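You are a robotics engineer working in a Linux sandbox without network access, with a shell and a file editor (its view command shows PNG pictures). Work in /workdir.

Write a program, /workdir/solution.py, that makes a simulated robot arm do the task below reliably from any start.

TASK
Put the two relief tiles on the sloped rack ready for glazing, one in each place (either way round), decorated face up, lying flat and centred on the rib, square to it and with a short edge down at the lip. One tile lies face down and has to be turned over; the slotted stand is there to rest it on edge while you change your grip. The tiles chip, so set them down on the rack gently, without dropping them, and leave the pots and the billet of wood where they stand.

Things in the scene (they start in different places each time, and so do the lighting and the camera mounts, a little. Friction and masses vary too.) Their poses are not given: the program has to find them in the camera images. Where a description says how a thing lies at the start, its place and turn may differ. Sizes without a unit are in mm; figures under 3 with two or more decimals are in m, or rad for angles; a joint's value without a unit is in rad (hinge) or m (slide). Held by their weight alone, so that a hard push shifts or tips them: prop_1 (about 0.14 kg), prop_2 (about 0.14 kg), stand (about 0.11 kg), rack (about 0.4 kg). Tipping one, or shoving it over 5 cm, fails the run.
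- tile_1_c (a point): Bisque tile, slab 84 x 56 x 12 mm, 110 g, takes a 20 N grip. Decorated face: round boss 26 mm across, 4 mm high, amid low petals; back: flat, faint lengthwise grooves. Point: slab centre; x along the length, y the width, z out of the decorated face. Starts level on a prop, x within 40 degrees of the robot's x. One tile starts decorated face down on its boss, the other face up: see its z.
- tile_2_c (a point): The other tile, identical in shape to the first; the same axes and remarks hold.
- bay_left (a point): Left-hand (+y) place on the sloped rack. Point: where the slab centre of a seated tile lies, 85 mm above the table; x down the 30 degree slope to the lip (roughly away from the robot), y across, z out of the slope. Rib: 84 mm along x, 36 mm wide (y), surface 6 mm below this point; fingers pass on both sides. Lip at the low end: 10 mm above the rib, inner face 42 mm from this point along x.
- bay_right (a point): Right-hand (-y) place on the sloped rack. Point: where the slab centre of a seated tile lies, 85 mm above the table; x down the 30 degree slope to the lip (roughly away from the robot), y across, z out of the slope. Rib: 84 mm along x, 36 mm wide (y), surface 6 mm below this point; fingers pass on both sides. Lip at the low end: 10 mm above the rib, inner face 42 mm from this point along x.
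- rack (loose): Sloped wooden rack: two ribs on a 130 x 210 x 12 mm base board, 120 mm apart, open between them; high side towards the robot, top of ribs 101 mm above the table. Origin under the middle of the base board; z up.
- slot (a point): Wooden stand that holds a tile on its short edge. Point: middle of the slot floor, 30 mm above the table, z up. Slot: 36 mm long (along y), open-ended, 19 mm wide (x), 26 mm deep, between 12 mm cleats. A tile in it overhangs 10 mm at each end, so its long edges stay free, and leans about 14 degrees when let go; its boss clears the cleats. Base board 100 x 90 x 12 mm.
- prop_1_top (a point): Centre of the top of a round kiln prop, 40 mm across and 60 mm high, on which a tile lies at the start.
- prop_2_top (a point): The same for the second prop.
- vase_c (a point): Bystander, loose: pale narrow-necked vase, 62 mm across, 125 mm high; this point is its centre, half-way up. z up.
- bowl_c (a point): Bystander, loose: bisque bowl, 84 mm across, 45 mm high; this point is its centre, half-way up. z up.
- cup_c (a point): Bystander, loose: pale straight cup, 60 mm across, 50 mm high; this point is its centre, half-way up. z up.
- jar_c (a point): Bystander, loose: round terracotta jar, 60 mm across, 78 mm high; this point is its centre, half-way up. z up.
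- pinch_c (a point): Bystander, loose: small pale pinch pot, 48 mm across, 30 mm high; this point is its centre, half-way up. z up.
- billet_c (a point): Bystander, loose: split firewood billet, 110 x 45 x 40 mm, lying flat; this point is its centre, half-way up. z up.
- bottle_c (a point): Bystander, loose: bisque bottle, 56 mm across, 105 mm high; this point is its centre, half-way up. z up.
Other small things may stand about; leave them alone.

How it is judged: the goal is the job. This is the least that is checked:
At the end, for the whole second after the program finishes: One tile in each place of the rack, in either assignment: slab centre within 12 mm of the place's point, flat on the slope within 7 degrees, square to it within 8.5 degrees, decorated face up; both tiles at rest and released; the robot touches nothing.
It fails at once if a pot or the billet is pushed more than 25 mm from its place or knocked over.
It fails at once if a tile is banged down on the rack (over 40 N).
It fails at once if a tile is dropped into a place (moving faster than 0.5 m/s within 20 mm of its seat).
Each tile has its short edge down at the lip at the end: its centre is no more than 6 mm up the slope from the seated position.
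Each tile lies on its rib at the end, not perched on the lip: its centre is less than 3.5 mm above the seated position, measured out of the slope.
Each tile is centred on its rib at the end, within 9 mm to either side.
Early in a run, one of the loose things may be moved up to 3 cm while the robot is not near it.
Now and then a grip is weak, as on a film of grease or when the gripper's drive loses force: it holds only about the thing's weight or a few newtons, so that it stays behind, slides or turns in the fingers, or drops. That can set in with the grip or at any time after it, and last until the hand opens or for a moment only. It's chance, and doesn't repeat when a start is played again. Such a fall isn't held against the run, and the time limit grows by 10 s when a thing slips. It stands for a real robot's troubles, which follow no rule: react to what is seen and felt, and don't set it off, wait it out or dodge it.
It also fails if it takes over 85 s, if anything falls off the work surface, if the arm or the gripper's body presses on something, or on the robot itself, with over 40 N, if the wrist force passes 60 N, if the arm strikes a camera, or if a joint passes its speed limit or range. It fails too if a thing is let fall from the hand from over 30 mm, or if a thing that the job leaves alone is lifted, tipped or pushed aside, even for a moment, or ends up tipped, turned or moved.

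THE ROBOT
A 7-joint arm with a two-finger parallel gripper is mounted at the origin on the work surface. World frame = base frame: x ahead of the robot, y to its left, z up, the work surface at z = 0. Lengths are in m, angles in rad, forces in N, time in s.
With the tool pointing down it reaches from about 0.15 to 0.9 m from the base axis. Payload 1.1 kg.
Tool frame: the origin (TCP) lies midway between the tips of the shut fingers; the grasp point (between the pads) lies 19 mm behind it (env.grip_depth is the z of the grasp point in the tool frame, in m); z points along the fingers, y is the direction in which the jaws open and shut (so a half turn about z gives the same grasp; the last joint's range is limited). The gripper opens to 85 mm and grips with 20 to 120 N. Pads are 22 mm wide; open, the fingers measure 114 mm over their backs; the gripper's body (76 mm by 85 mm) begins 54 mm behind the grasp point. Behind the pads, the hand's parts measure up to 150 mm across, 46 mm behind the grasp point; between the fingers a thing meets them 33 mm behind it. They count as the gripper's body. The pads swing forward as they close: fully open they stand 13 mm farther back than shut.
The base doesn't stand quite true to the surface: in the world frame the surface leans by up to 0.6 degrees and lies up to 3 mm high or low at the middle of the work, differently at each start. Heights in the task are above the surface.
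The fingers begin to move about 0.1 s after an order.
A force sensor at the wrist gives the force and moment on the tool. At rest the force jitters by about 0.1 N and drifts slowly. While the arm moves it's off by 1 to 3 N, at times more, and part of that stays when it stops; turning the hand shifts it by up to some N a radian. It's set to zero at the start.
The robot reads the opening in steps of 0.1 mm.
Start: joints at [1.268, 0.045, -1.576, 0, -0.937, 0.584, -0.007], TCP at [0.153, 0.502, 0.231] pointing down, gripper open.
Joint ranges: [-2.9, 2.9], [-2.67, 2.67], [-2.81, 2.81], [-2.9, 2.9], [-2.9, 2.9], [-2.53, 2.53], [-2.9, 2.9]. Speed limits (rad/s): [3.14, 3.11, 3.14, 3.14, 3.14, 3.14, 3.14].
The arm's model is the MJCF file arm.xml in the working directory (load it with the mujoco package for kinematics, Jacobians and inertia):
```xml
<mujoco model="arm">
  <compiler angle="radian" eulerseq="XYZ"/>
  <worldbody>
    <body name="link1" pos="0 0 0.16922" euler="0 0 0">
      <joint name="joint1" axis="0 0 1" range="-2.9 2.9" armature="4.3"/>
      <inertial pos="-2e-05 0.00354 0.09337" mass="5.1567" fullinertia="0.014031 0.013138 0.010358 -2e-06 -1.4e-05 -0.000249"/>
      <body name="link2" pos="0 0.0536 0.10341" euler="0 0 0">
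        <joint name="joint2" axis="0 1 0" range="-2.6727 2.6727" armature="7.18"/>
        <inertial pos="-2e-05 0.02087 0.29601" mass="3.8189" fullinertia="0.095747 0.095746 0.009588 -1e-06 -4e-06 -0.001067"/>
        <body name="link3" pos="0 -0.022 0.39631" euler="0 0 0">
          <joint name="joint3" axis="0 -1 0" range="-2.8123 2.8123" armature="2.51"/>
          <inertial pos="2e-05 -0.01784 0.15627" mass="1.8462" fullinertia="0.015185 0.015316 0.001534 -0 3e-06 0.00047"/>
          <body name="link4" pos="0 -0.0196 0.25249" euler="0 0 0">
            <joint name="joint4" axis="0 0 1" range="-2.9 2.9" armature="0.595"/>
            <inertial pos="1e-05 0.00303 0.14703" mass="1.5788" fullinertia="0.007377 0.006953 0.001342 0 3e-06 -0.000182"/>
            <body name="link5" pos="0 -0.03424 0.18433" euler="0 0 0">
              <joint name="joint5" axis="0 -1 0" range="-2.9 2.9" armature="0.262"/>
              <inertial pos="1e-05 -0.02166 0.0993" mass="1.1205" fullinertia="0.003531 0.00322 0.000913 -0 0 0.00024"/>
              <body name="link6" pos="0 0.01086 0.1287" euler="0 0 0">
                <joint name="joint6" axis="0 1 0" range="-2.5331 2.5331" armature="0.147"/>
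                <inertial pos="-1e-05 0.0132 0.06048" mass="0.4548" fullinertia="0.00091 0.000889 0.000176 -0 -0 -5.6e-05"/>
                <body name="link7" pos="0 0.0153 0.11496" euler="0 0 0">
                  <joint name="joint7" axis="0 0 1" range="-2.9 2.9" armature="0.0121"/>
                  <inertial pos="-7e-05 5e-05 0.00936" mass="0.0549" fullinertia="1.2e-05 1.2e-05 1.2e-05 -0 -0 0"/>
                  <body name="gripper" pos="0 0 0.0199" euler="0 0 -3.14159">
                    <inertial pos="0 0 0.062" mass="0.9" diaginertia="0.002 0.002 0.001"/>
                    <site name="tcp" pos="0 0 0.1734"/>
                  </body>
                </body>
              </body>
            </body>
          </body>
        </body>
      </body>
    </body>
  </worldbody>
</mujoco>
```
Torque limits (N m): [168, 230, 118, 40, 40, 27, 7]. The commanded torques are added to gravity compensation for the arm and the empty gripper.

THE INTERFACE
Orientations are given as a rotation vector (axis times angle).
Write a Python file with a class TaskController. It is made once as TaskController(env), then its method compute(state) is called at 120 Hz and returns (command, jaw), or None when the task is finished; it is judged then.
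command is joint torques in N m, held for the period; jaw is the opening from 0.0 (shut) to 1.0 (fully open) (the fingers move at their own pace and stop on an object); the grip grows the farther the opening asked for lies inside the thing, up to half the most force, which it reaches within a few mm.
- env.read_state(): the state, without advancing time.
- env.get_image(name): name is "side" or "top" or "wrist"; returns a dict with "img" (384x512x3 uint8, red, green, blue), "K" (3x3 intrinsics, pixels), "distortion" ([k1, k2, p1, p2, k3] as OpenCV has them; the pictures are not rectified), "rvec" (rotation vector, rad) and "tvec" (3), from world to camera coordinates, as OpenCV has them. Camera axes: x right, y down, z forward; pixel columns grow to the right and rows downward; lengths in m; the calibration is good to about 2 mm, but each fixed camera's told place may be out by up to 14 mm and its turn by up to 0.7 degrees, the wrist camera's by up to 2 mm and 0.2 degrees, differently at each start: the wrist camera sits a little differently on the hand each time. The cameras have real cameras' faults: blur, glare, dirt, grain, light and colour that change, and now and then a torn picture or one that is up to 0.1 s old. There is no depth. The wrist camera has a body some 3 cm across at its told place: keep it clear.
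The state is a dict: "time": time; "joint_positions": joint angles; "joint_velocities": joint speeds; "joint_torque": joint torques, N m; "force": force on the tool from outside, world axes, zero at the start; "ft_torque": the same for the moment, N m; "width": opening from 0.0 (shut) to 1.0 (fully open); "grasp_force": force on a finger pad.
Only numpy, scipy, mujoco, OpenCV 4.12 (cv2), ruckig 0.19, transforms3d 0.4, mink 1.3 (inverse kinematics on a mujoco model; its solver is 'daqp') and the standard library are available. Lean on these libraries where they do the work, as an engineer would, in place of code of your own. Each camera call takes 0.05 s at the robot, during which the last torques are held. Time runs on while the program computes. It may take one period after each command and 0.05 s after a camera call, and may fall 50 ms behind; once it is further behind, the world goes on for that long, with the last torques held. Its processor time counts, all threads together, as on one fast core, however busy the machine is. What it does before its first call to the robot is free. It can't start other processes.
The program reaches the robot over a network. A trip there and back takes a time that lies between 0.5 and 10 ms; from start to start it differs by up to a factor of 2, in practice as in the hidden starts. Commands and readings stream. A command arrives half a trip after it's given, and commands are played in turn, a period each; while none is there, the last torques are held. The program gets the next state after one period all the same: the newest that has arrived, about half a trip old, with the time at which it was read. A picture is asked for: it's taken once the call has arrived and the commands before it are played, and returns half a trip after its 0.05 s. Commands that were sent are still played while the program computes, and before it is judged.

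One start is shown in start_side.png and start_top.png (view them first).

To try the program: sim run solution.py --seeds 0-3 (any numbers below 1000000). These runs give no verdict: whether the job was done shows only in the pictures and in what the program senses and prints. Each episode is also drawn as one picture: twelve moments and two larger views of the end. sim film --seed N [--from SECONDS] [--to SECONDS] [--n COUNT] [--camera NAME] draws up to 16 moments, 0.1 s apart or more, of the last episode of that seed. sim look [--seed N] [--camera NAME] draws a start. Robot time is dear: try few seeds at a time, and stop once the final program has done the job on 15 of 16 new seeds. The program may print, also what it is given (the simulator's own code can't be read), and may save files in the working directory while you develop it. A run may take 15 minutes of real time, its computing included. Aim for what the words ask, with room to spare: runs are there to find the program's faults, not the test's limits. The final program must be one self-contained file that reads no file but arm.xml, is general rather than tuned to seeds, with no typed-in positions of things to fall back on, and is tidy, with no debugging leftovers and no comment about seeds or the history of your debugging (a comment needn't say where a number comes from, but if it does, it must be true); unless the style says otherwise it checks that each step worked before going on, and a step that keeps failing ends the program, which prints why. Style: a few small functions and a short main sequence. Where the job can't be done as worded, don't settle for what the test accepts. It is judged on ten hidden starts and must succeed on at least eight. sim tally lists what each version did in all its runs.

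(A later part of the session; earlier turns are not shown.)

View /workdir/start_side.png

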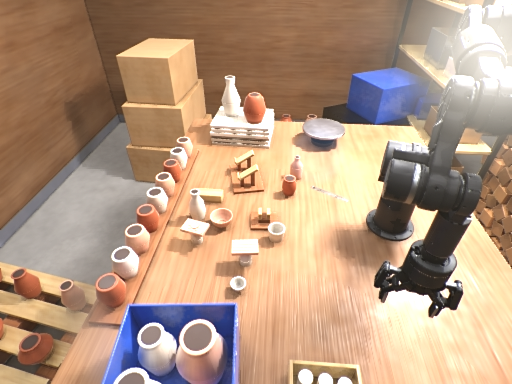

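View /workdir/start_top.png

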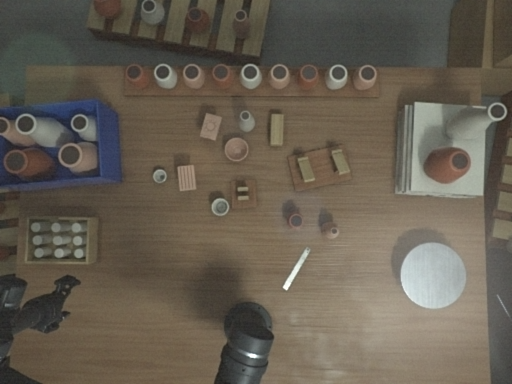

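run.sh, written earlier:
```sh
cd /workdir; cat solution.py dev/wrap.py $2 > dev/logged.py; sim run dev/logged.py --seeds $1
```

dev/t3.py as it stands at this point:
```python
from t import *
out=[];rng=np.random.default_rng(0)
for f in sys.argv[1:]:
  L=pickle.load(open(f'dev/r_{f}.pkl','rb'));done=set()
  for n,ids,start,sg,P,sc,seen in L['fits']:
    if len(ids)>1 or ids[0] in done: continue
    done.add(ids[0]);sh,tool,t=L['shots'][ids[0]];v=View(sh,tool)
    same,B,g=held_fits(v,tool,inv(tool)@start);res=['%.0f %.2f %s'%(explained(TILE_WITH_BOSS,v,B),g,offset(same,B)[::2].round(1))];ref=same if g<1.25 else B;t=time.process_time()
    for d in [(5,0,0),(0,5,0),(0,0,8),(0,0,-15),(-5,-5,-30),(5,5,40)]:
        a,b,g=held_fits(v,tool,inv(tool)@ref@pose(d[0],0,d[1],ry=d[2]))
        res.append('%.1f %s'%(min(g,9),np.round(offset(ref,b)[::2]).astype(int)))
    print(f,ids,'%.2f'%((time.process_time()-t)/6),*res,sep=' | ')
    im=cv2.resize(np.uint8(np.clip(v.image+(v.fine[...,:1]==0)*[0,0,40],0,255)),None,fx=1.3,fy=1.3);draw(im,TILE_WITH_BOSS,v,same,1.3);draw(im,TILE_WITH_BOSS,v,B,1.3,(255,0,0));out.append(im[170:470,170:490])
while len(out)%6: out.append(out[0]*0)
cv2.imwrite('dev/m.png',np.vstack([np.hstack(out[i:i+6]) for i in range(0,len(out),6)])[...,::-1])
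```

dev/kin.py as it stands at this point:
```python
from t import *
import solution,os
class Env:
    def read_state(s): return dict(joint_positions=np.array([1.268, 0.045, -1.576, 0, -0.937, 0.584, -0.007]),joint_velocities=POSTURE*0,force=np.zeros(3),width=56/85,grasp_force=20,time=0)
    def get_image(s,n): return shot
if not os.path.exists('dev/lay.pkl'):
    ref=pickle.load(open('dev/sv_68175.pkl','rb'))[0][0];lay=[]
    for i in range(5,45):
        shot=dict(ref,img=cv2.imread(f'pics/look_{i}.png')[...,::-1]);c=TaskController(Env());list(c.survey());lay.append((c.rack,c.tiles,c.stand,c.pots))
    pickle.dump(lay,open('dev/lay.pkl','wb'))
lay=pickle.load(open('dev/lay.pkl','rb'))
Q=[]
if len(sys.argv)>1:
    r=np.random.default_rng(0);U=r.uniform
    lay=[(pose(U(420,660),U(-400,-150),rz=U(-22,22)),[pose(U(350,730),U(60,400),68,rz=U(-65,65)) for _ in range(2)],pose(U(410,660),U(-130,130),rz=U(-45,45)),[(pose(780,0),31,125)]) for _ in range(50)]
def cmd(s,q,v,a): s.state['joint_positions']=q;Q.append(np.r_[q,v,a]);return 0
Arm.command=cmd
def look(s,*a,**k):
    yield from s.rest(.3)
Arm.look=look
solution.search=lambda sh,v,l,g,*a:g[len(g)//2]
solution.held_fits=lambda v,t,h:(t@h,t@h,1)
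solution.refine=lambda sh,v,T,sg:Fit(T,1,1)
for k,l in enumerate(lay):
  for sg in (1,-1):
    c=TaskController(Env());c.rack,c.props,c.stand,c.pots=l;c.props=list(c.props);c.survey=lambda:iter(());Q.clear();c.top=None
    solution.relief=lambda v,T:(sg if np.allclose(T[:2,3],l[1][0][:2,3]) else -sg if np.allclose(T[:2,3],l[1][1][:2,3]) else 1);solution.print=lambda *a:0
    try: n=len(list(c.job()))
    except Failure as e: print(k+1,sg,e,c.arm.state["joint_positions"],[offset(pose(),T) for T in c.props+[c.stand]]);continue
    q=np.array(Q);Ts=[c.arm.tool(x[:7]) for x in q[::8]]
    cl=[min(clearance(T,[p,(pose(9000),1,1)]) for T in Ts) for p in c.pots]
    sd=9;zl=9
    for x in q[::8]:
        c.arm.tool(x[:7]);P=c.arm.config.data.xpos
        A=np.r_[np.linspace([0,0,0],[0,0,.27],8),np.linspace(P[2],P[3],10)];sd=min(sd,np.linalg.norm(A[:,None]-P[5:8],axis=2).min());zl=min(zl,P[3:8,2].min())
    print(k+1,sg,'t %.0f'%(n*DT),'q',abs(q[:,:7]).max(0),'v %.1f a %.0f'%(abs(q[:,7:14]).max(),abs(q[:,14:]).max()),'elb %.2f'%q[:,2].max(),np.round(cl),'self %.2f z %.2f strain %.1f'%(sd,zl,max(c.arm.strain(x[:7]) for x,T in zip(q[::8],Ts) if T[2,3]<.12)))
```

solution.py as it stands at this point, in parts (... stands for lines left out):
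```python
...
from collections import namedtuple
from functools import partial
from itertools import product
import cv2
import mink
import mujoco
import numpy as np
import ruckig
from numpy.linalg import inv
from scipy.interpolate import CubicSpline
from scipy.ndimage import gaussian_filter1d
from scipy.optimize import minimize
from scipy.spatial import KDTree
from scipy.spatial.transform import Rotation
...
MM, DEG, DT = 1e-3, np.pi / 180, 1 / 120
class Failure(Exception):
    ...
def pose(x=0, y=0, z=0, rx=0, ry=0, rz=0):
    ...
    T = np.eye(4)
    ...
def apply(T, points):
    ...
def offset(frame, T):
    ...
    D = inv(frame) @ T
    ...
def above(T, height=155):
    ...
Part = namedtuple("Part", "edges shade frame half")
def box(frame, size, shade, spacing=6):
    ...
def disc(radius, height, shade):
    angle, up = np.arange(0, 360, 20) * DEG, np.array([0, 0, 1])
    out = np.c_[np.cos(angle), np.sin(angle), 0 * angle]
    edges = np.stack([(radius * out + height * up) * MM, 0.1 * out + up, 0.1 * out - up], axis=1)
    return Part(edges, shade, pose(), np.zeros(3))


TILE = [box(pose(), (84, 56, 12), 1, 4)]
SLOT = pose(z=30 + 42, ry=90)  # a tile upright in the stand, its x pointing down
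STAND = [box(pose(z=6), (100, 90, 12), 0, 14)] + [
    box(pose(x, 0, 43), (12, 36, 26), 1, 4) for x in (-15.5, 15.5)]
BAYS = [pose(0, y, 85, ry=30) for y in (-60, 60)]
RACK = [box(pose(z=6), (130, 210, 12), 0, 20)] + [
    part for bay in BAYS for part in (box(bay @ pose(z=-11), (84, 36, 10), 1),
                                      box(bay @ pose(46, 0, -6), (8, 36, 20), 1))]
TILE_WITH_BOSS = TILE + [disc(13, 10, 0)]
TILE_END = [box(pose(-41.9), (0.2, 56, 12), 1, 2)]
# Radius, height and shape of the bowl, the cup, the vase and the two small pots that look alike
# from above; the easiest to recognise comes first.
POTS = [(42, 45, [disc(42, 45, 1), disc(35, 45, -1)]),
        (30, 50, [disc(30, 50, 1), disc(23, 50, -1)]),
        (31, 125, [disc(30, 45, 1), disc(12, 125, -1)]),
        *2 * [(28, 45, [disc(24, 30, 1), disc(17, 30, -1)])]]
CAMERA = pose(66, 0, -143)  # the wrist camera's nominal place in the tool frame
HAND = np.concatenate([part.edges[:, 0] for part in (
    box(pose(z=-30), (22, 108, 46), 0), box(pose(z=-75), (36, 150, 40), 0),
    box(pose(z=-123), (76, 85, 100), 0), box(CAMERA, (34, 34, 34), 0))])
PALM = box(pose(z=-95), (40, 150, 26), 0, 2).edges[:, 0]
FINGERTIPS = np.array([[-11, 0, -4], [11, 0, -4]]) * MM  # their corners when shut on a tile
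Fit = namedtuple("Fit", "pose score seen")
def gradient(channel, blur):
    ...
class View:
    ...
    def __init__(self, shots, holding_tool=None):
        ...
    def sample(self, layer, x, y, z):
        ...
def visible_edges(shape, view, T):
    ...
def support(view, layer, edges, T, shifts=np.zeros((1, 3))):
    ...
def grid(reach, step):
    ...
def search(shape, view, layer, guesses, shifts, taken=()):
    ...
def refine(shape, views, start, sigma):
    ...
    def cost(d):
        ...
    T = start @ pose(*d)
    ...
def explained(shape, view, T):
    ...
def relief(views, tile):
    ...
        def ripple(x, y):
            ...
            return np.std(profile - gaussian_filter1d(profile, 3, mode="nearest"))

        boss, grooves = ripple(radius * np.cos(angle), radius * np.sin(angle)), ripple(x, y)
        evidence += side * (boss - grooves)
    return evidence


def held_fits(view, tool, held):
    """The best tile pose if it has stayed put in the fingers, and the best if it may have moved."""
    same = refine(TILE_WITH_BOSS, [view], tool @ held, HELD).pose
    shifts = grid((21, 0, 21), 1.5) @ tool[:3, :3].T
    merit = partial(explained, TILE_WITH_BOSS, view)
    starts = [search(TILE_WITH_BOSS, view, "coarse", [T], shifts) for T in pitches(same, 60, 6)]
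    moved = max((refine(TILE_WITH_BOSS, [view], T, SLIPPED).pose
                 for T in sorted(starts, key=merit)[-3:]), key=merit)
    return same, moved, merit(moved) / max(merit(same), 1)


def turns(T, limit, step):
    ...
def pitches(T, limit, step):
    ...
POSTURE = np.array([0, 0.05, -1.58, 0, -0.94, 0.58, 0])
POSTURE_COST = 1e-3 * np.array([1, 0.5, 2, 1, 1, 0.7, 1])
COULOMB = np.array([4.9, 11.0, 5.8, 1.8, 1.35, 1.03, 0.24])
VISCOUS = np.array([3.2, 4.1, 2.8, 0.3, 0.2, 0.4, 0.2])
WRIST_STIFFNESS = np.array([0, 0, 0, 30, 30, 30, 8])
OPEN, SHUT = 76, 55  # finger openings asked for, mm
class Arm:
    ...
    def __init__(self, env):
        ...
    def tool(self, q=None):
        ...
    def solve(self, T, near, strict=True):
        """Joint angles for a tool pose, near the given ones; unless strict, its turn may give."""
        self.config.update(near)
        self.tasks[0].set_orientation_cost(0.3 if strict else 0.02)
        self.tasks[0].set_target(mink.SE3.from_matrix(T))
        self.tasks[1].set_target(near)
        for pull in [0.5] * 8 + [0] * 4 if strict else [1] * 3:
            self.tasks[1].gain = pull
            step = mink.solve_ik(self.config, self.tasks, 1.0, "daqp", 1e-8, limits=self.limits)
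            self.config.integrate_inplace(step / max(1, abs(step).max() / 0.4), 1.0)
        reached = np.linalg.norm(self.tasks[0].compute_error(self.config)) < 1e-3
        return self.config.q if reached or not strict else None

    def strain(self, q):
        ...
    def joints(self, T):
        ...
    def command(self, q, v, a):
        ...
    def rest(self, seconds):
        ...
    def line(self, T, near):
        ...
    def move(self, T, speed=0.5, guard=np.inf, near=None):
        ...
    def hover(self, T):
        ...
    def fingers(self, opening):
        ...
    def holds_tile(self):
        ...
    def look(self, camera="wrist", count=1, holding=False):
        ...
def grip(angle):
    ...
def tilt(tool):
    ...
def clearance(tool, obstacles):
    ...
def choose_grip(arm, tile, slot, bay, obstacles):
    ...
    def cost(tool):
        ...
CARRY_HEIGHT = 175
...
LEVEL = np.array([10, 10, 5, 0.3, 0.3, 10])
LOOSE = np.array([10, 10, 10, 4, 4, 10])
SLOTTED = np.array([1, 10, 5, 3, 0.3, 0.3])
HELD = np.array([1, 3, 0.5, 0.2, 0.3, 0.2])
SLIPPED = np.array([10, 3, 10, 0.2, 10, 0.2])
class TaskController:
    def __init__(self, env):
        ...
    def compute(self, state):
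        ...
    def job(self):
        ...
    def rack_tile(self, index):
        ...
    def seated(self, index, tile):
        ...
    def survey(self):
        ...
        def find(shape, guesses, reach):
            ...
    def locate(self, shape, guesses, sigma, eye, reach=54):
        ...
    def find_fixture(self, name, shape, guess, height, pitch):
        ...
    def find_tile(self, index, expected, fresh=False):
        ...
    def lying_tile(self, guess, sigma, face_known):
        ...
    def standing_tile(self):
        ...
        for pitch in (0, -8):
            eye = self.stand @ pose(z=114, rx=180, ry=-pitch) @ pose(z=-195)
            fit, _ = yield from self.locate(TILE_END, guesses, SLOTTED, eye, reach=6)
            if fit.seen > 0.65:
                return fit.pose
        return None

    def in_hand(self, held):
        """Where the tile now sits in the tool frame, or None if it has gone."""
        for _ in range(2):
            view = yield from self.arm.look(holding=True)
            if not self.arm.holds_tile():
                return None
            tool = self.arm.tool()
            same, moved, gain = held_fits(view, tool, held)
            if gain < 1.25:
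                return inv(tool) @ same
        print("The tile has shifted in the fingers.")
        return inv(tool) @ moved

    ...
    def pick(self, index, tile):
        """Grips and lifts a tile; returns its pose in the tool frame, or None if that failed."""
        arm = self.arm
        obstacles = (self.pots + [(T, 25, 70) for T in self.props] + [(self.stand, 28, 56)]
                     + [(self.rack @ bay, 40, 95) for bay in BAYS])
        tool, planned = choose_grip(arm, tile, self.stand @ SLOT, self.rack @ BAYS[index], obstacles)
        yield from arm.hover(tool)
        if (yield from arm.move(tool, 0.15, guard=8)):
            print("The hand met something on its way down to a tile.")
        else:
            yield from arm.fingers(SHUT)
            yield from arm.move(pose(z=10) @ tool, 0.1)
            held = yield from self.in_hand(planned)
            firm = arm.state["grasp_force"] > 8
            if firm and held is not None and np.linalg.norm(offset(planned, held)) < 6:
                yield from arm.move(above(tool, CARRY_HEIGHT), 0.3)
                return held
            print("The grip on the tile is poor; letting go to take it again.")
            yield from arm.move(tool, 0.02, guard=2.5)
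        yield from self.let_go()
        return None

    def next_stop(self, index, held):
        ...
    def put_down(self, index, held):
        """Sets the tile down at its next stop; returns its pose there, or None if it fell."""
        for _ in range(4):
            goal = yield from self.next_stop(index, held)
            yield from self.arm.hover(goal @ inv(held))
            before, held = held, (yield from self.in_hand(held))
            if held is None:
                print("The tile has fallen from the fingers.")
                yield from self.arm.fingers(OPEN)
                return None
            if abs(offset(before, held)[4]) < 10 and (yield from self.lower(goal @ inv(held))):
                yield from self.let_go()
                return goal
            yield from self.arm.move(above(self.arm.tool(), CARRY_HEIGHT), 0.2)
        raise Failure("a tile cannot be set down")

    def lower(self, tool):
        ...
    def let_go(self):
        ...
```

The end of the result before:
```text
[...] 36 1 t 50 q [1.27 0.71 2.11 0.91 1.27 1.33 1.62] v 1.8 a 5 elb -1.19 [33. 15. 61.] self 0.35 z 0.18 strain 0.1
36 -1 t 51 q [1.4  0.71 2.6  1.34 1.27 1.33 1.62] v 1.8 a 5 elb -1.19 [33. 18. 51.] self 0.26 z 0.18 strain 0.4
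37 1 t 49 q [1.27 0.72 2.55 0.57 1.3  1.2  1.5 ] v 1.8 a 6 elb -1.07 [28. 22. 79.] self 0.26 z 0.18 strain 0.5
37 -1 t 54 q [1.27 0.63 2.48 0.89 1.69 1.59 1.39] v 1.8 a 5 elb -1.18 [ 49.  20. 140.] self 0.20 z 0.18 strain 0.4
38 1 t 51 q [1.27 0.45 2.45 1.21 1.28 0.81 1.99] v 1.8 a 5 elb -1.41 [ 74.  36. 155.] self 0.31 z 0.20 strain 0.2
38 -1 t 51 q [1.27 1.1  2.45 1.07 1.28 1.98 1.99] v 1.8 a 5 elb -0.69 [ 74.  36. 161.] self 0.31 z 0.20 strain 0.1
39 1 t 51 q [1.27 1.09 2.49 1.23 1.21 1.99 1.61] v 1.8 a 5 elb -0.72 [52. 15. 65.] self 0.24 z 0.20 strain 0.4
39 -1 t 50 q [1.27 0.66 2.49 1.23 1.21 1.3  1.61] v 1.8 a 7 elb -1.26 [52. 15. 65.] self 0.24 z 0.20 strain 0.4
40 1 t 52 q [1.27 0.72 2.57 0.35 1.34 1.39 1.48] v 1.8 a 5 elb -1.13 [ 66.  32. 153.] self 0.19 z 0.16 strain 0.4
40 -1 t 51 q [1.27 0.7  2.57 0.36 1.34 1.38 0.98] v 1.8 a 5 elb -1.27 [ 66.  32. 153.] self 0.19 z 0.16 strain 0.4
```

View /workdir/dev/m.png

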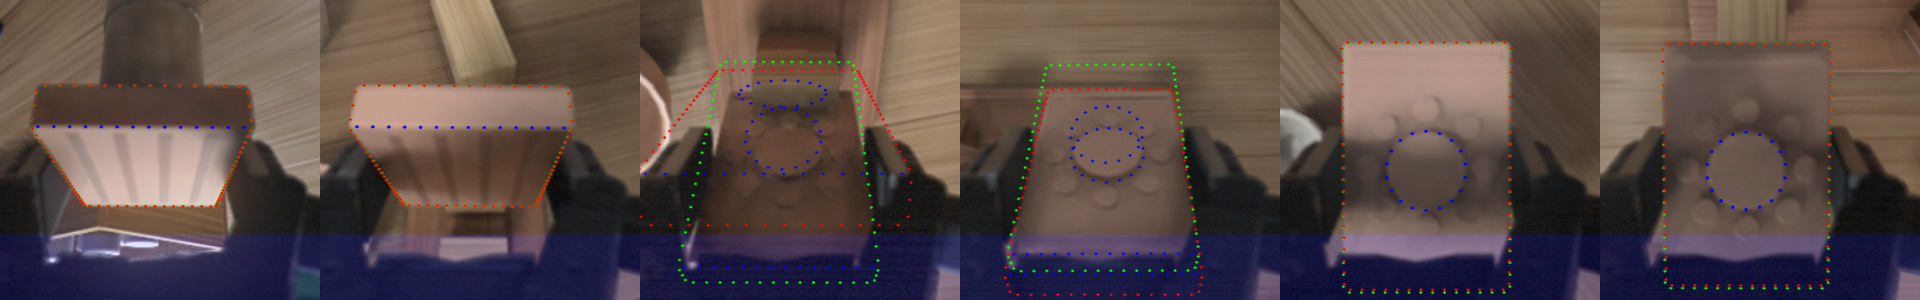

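```bash
cd /workdir; python - <<'E'
s=open('solution.py').read()
def rep(a,b,new):
    global s
    i=s.index(a);j=s.index(b,i) if b else len(s);s=s[:i]+new+s[j:]
s=s.replace("TILE_WITH_BOSS = TILE + [disc(13, 10, 0)]","TILE_WITH_BOSS = [TILE[0]._replace(shade=0), disc(13, 10, 0)]")
rep('def held_fits','def turns','''def held_fits(view, tool, held, slide, turn):
    """The tile's pose if it stayed put in the fingers, if it moved, and how much better that fits."""
    def merit(T):
        return explained(TILE_WITH_BOSS, view, T) / (1 + np.linalg.norm(offset(same, T)) / 150)

    same = refine(TILE_WITH_BOSS, [view], tool @ held, HELD).pose
    shifts = grid((slide, 0, slide), 1.5) @ tool[:3, :3].T
    starts = [search(TILE_WITH_BOSS, view, "coarse", [T], shifts) for T in pitches(same, turn, 6)]
    moved = max((refine(TILE_WITH_BOSS, [view], T, SLIPPED).pose
                 for T in sorted(starts, key=merit)[-3:]), key=merit)
    return same, moved, merit(moved) / max(merit(same), 1)


''')
s=s.replace("def in_hand(self, held):","def in_hand(self, held, slide, turn):").replace("held_fits(view, tool, held)\n","held_fits(view, tool, held, slide, turn)\n").replace("in_hand(planned)","in_hand(planned, 12, 12)").replace("self.in_hand(held))","self.in_hand(held, 21, 60))")
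open('solution.py','w').write(s)
E
sed -i 's/inv(tool)@start)/inv(tool)@start,21,60)/; s/ry=d\[2\]))/ry=d[2]),21,60)/' dev/t3.py; sed -i 's/lambda v,t,h:/lambda v,t,h,*a:/' dev/kin.py
export OPENBLAS_NUM_THREADS=1; python dev/t3.py a1
sed 's/enumerate(lay)/[(10,lay[10])]/; s/for sg in (1,-1)/for sg in (1,)/; s/^Arm.look=look/Arm.look=look\nmv=Arm.move\ndef m(s,T,*a,**k):\n    n=len(Q);r=yield from mv(s,T,*a,**k);print("%.1f"%((len(Q)-n)*DT),T[:3,3],"%.0f"%tilt(T),s.state["joint_positions"]);return r\nArm.move=m/' dev/kin.py > dev/k2.py; python dev/k2.py
```

```text
a1 | [3] | 0.28 | 550 0.99 [0.3 0.1 0.2] | 1.0 [1 0 0] | 7.4 [0 0 0] | 2.7 [0 0 0] | 2.7 [0 0 0] | 1.4 [-7 -7  6] | 9.0 [0 0 0]
a1 | [6] | 0.23 | 563 1.01 [-0.2 -0.  -0.2] | 1.0 [0 0 0] | 4.2 [6 2 1] | 4.3 [0 0 0] | 2.5 [0 0 0] | 2.1 [-13  -6  -1] | 6.7 [-1  0  0]
a1 | [12] | 0.29 | 270 1.30 [19.3 -6.7  6. ] | 1.1 [ 1 -2 -1] | 1.5 [-7  8  5] | 1.0 [ 2 -4 -3] | 1.2 [ -1  17 -50] | 1.3 [ 1 -1 -1] | 1.7 [ -6  33 -12]
a1 | [15] | 0.27 | 336 3.26 [-6.3 -5.1  6.1] | 1.0 [ 1  0 -6] | 1.1 [0 0 0] | 1.1 [0 0 0] | 1.3 [ 1  0 -6] | 1.9 [ 1  0 -6] | 3.9 [0 0 0]
a1 | [20] | 0.20 | 499 0.99 [ 0.3  0.  -1.8] | 1.8 [ 0  0 -2] | 1.0 [ 0  0 -2] | 1.0 [ 0  0 -1] | 1.2 [ 0  0 -2] | 6.1 [ 1 -2 -5] | 2.1 [ 0  5 10]
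a1 | [23] | 0.28 | 443 0.88 [ 0.2 -0.6 -2.2] | 1.8 [ 0  0 -1] | 1.2 [ 0 -1 -2] | 0.9 [ 0 -1 -2] | 1.2 [ 0 -1 -2] | 4.6 [ 0 -1 -2] | 1.9 [ 0  0 -1]
1.3 [0.47 0.25 0.15] 10 [ 0.56  0.03 -1.75 -0.1  -1.01  0.2   0.58]
0.7 [0.47 0.17 0.15] 10 [ 0.4  -0.04 -1.82 -0.07 -1.08  0.13  0.42]
0.7 [0.55 0.21 0.16] 18 [ 0.48  0.09 -1.72 -0.21 -0.93  0.15  0.7 ]
1.1 [0.55 0.21 0.06] 18 [ 0.49  0.23 -1.79 -0.24 -0.93 -0.05  0.76]
0.5 [0.55 0.21 0.07] 18 [ 0.49  0.21 -1.78 -0.23 -0.93 -0.03  0.75]
0.8 [0.55 0.21 0.18] 18 [ 0.48  0.07 -1.71 -0.2  -0.93  0.19  0.69]
1.6 [ 0.45 -0.34  0.23] 0 [-0.66  0.12 -1.51 -0.   -0.86  0.65 -0.74]
0.7 [ 0.46 -0.42  0.23] 0 [-0.75  0.24 -1.4  -0.   -0.73  0.77 -0.84]
0.7 [ 0.52 -0.43  0.15] 12 [-0.63  0.52 -1.23 -0.14 -0.55  1.01 -0.7 ]
0.6 [ 0.52 -0.43  0.11] 12 [-0.63  0.56 -1.26 -0.14 -0.56  0.92 -0.69]
0.9 [ 0.52 -0.43  0.08] 12 [-0.63  0.59 -1.28 -0.14 -0.56  0.87 -0.68]
1.2 [ 0.52 -0.43  0.07] 12 [-0.63  0.6  -1.28 -0.14 -0.56  0.86 -0.68]
0.7 [ 0.52 -0.43  0.15] 12 [-0.63  0.52 -1.23 -0.14 -0.55  1.01 -0.7 ]
0.8 [ 0.44 -0.47  0.17] 10 [-0.91  0.27 -1.48  0.14 -0.76  0.53 -0.95]
0.7 [ 0.44 -0.39  0.17] 10 [-0.83  0.15 -1.6   0.13 -0.88  0.39 -0.86]
1.7 [0.32 0.12 0.15] 10 [ 0.44 -0.42 -2.11 -0.08 -1.29  0.    0.45]
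0.7 [0.32 0.2  0.15] 10 [ 0.67 -0.32 -2.05 -0.11 -1.22  0.06  0.69]
1.1 [0.39 0.16 0.15] 38 [ 0.28  0.38 -1.48  0.09 -0.93  1.01  0.15]
1.1 [0.39 0.16 0.06] 38 [ 0.28  0.51 -1.52  0.09 -0.92  0.85  0.13]
0.5 [0.39 0.16 0.07] 38 [ 0.28  0.49 -1.51  0.09 -0.92  0.87  0.13]
0.8 [0.39 0.16 0.18] 38 [ 0.28  0.35 -1.46  0.1  -0.93  1.05  0.15]
1.2 [ 0.34 -0.06  0.18] 15 [-0.34 -0.5  -2.12  0.12 -1.29  0.   -0.5 ]
0.7 [ 0.36 -0.14  0.18] 15 [-0.58 -0.4  -2.06  0.18 -1.22  0.07 -0.76]
5.1 [ 0.46 -0.09  0.15] 52 [-0.04 -0.19 -2.48 -1.2  -1.6  -1.75  1.09]
0.7 [ 0.46 -0.09  0.1 ] 52 [-0.1  -0.11 -2.49 -0.99 -1.36 -1.59  0.82]
0.9 [ 0.46 -0.09  0.07] 52 [-0.14 -0.05 -2.49 -0.88 -1.25 -1.54  0.69]
1.2 [ 0.46 -0.09  0.06] 52 [-0.16 -0.03 -2.49 -0.86 -1.22 -1.53  0.65]
0.8 [ 0.46 -0.09  0.16] 52 [-0.05 -0.16 -2.47 -1.17 -1.64 -1.8   1.05]
4.6 [ 0.39 -0.14  0.17] 0 [-0.35 -0.13 -1.85 -0.   -1.16  0.25 -0.49]
0.7 [ 0.38 -0.06  0.17] 0 [-0.16 -0.19 -1.9   0.   -1.22  0.21 -0.3 ]
1.0 [ 0.44 -0.09  0.15] 38 [-0.08  0.42 -1.43 -0.15 -0.87  1.06 -0.23]
1.0 [ 0.44 -0.09  0.06] 38 [-0.08  0.54 -1.47 -0.14 -0.87  0.92 -0.21]
0.5 [ 0.44 -0.09  0.07] 38 [-0.08  0.52 -1.47 -0.14 -0.87  0.93 -0.21]
0.8 [ 0.44 -0.09  0.17] 38 [-0.08  0.4  -1.42 -0.15 -0.87  1.1  -0.23]
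1.0 [ 0.45 -0.34  0.23] 0 [-0.66  0.12 -1.51 -0.   -0.86  0.65 -0.74]
0.7 [ 0.46 -0.42  0.23] 0 [-0.75  0.24 -1.4  -0.   -0.73  0.77 -0.84]
0.9 [ 0.52 -0.31  0.15] 22 [-0.75  0.1  -1.72  0.32 -0.92  0.15 -0.96]
0.6 [ 0.52 -0.31  0.11] 22 [-0.76  0.16 -1.76  0.34 -0.93  0.06 -1.  ]
0.9 [ 0.52 -0.31  0.08] 22 [-0.76  0.21 -1.77  0.36 -0.92  0.01 -1.03]
1.2 [ 0.52 -0.31  0.07] 22 [-0.76  0.22 -1.78  0.36 -0.92 -0.01 -1.04]
0.7 [ 0.52 -0.31  0.15] 22 [-0.75  0.1  -1.72  0.32 -0.92  0.15 -0.96]
0.7 [ 0.43 -0.27  0.17] 10 [-0.67 -0.03 -1.77  0.11 -1.04  0.22 -0.69]
0.7 [ 0.43 -0.35  0.17] 10 [-0.79  0.08 -1.67  0.13 -0.94  0.33 -0.82]
11 1 t 57 q [1.27 0.6  2.58 1.2  1.64 1.8  1.09] v 1.8 a 5 elb -1.23 [ 66.  20. 155.] self 0.24 z 0.18 strain 0.1
```

```bash
cd /workdir; sed -i 's/0.3 if strict else 0.02/0.3 if strict else 0.002/' solution.py; export OPENBLAS_NUM_THREADS=1; python dev/k2.py | sed -n '22,31p'; python dev/kin.py > dev/k0.txt & python dev/kin.py r > dev/k1.txt; wait; cat dev/k0.txt dev/k1.txt | awk '$4>53 || $3!="t" || $NF>1.2'
```

```text
1.2 [ 0.34 -0.06  0.18] 15 [-0.34 -0.5  -2.12  0.12 -1.29  0.   -0.5 ]
0.7 [ 0.36 -0.14  0.18] 15 [-0.58 -0.4  -2.06  0.18 -1.22  0.07 -0.76]
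2.0 [ 0.46 -0.09  0.15] 52 [-0.04 -0.19 -2.48 -1.2  -1.6  -1.75  1.09]
0.7 [ 0.46 -0.09  0.1 ] 52 [-0.1  -0.11 -2.49 -0.99 -1.36 -1.59  0.82]
0.9 [ 0.46 -0.09  0.07] 52 [-0.14 -0.05 -2.49 -0.88 -1.25 -1.54  0.69]
1.2 [ 0.46 -0.09  0.06] 52 [-0.16 -0.03 -2.49 -0.86 -1.22 -1.53  0.65]
0.8 [ 0.46 -0.09  0.16] 52 [-0.05 -0.16 -2.47 -1.17 -1.64 -1.8   1.05]
1.9 [ 0.38 -0.06  0.17] 0 [-0.16 -0.2  -1.91 -0.   -1.21  0.22 -0.3 ]
0.7 [ 0.39 -0.14  0.17] 0 [-0.35 -0.13 -1.85 -0.   -1.16  0.26 -0.49]
1.0 [ 0.44 -0.09  0.15] 38 [-0.08  0.42 -1.43 -0.15 -0.87  1.06 -0.23]
30 1 t 50 q [1.27 0.76 2.67 1.33 1.37 1.44 2.4 ] v 1.8 a 5 elb -1.06 [28.] self 0.17 z 0.20 strain 1.3
```

```bash
cd /workdir; sh dev/run.sh 0,2,11
```

```text
seed 0: ran (51.25 s, 3.29 s of it while the program computed)
  peaks (forces smoothed over 0.04 s; joint_speed as a share of its limit): {'wrist_N': 6.22, 'joint_speed': 0.57}
  printed:
      3.6 TILE [508.7 361.3  71. ] [ -0.    0.1 -31.9] 1.83 1.00
      3.6    relief 0.063
      6.0    guarded 0.15 False [ 0.1 -0.2  0. ] tilt 18
      7.3    held [ 0.  -0.7 -0.3  0.  -0.1  0.1] gain 1.03 [ 0.1 -0.4 -3.5] w 55.4 F 18.2
     11.0 RACK [ 461.1 -294.4    2.8] [0.2 0.2 5. ] 1.44 0.92
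     12.0    held [-0.   0.5 -0.5 -0.  -0.1  0. ] gain 1.04 [ 0.1 -0.8 -3.8] w 55.4 F 18.2
     14.6    guarded 0.01 True [ 0.4 -0.1  2.8] tilt 12
     17.8 TILE [ 467.  -353.8   85.6] [30.  -0.3  5.2] 1.85 1.00
     17.8    relief 0.037
     17.8    SEAT True [ 1.3  0.6 -1.6 -0.5 -0.2 -0.2]
     20.5 TILE [406.8 175.1  74.4] [-0.  -0.1  9.7] 1.95 1.00
     20.5    relief -0.075
     22.9    guarded 0.15 False [0.  0.1 0.1] tilt 45
     24.2    held [-0.4 -0.5 -0.5 -0.2  0.4  0. ] gain 1.00 [-0.1 -0.   0.1] w 55.4 F 19.4
     27.3 STAND [479.5   1.4   1.1] [ 0.2  0.1 -9.7] 1.64 0.96
     29.4    held [-0.9  0.1 -0.2 -0.  -0.2 -0. ] gain 1.00 [-0.6  0.1 -0.4] w 55.4 F 19.4
     31.8    guarded 0.01 True [ 0.1 -0.1  5.6] tilt 45
     36.3 TILE_END [479.7   1.2  74.3] [90.2  0.2 -9.7] 1.97 0.95
     36.3    slot False [-1.2 -0.   0.  -0.   0.   0.1]
     38.5    guarded 0.15 False [0.  0.1 0.1] tilt 30
     39.8    held [-0.8 -0.9 -0.7  0.   0.1 -0. ] gain 1.00 [-0.  -0.8 -0.2] w 55.4 F 21.8
     42.8 RACK [ 461.3 -294.6    2.4] [0.1 0.3 5.3] 1.07 0.74
     44.0    held [-0.1  0.6  0.3  0.  -0.1  0.2] gain 1.01 [-1.7  0.6 -2.4] w 55.4 F 21.8
     46.5    guarded 0.01 True [ 0.5 -0.   2. ] tilt 30
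     49.7 TILE [ 456.6 -234.4   86.7] [30.  -0.2  5.2] 1.52 0.98
     49.7    relief 0.027
     49.7    SEAT True [ 1.1  0.8 -0.5 -0.3 -0.1 -0.3]
    Both tiles were seen lying face up in their places.
    dev/r_68175.pkl
seed 2: ran (50.73 s, 3.27 s of it while the program computed)
  peaks (forces smoothed over 0.04 s; joint_speed as a share of its limit): {'wrist_N': 6.47, 'joint_speed': 0.56}
  printed:
      3.5 TILE [585.6 341.4  67.1] [ 0.  -0.1  9.8] 1.96 1.00
      3.5    relief 0.063
      5.7    guarded 0.15 False [ 0.  -0.3  0. ] tilt 18
      7.0    held [ 0.2 -0.1 -0.  -0.  -0.2  0. ] gain 1.02 [ 0.2 -0.4 -3.2] w 55.4 F 18.6
     10.7 RACK [ 599.1 -270.1   -1.5] [ 0.1  0.1 11.3] 1.54 0.91
     11.8    held [ 0.1  0.   0.2  0.  -0.2 -0. ] gain 0.98 [ 0.4 -0.3 -2.9] w 55.4 F 18.6
     14.3    guarded 0.01 True [ 0.5 -0.1  3.1] tilt 12
     17.6 TILE [ 611.2 -328.8   81.3] [30.  -0.5 11.3] 1.92 0.99
     17.6    relief 0.054
     17.6    SEAT True [ 1.2  0.2 -1.7 -0.5 -0.1 -0.2]
     20.2 TILE [427.  248.3  70.2] [ 0.  -0.1 30.9] 1.83 1.00
     20.2    relief -0.078
     22.8    guarded 0.15 False [ 0.  -0.1  0.1] tilt 38
     24.1    held [ 0.6 -0.3 -1.5 -0.   0.   0.1] gain 1.00 [-0.3 -0.2 -0.1] w 55.4 F 19.5
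     27.2 STAND [547.   74.8  -1.7] [-0.3  0.2  0.3] 1.56 0.90
     28.9    held [-0.2  0.3  0.2 -0.  -0.4 -0.1] gain 1.00 [-0.2 -0.1 -0.1] w 55.4 F 19.6
     31.5    guarded 0.01 True [0.5 0.  4.3] tilt 52
     35.6 TILE_END [546.4  74.2  71.3] [89.6  0.2  0.4] 1.65 0.93
     35.6    slot False [-1.  -0.3 -0.2 -0.2 -0.  -0.1]
     37.9    guarded 0.15 False [-0.   0.1  0.1] tilt 30
     39.1    held [ 0.1 -0.3 -0.   0.   0.   0.1] gain 1.21 [-0.6 -0.8 -2. ] w 55.4 F 21.9
     42.2 RACK [ 599.9 -269.8   -2.6] [ 0.   0.1 11.4] 1.08 0.71
     43.5    held [-1.1  0.3 -0.6 -0.  -0.1  0.1] gain 1.07 [-0.4 -1.  -2.3] w 55.4 F 21.9
     46.0    guarded 0.01 True [0.4 0.3 3.4] tilt 30
     49.3 TILE [ 587.7 -210.6   82.5] [30.1 -0.6 11.6] 1.78 1.00
     49.3    relief 0.053
     49.3    SEAT True [-0.3  0.6 -0.2 -0.7  0.  -0.2]
    Both tiles were seen lying face up in their places.
    dev/r_99384.pkl
seed 11: ran (51.48 s, 3.31 s of it while the program computed)
  peaks (forces smoothed over 0.04 s; joint_speed as a share of its limit): {'wrist_N': 7.18, 'joint_speed': 0.58}
  printed:
      3.6 TILE [529.1 231.6  61.7] [ -0.1   0.  -11.6] 2.11 1.00
      3.6    relief 0.093
      6.0    guarded 0.15 False [ 0.1 -0.2  0. ] tilt 18
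      7.3    held [ 0.2 -0.7 -0.1 -0.  -0.1  0.1] gain 1.00 [ 0.  -0.1 -0.4] w 55.4 F 18.6
     10.9 RACK [ 477.9 -334.1   -2.1] [ 0.2 -0.1  1.7] 1.62 0.94
     11.9    held [ 0.4 -0.   0.2 -0.  -0.1 -0. ] gain 0.99 [ 0.3  0.  -2.6] w 55.4 F 18.6
     14.3    guarded 0.01 True [ 0.5 -0.1  4.4] tilt 12
     17.5 TILE [ 479.8 -393.9   81.8] [31.6 -0.1  1.4] 1.59 1.00
     17.5    relief 0.039
     17.5    SEAT True [ 0.5  0.  -1.1  0.1  1.4 -0.2]
     20.4 TILE [378.  178.1  65.7] [-0.1  0.  11.4] 2.01 0.99
     20.4    relief -0.113
     22.9    guarded 0.15 False [-0.   0.1  0.1] tilt 45
     24.1    held [-0.2 -0.8 -1.1  0.2  0.3 -0.1] gain 0.99 [-0.  -0.1  0.2] w 55.4 F 19.9
     27.3 STAND [423.1 -72.6  -6.4] [0.1 0.1 9.6] 1.68 0.94
     29.8    held [ 0.4 -0.  -0.1 -0.  -0.3  0. ] gain 1.00 [-0.  0. -0.] w 55.4 F 20.0
     32.1    guarded 0.01 True [-0.4  0.1  5.2] tilt 45
     36.7 TILE_END [421.3 -72.4  67. ] [90.2  0.1  9.5] 1.81 1.00
     36.7    slot False [-1.5  0.6 -1.9  0.2  0.1  0. ]
     38.9    guarded 0.15 False [ 0.  -0.1  0.1] tilt 38
     40.2    held [-2.2 -0.6 -0.8 -0.   0.2 -0. ] gain 1.03 [ 0.2 -0.3  1.1] w 55.4 F 21.2
     43.0 RACK [ 477.6 -334.2   -1.6] [ 0.4 -0.1  1.6] 1.24 0.73
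     44.2    held [-0.5  0.   0.4  0.  -0.2 -0. ] gain 1.00 [-0.3  0.3 -0.3] w 55.4 F 21.2
     46.9    guarded 0.01 True [ 0.7 -0.2  1.9] tilt 22
     49.9 TILE [ 476.5 -274.5   81.8] [31.6  0.2  1.6] 1.58 1.00
     49.9    relief 0.046
     49.9    SEAT True [ 0.7 -0.4 -1.2  0.3  1.2  0.2]
    Both tiles were seen lying face up in their places.
    dev/r_89772.pkl
seed 0 drawn, picture: /workdir/pics/film_6_0.png
seed 2 drawn, picture: /workdir/pics/film_6_2.png
seed 11 drawn, picture: /workdir/pics/film_6_11.png
3 run
```

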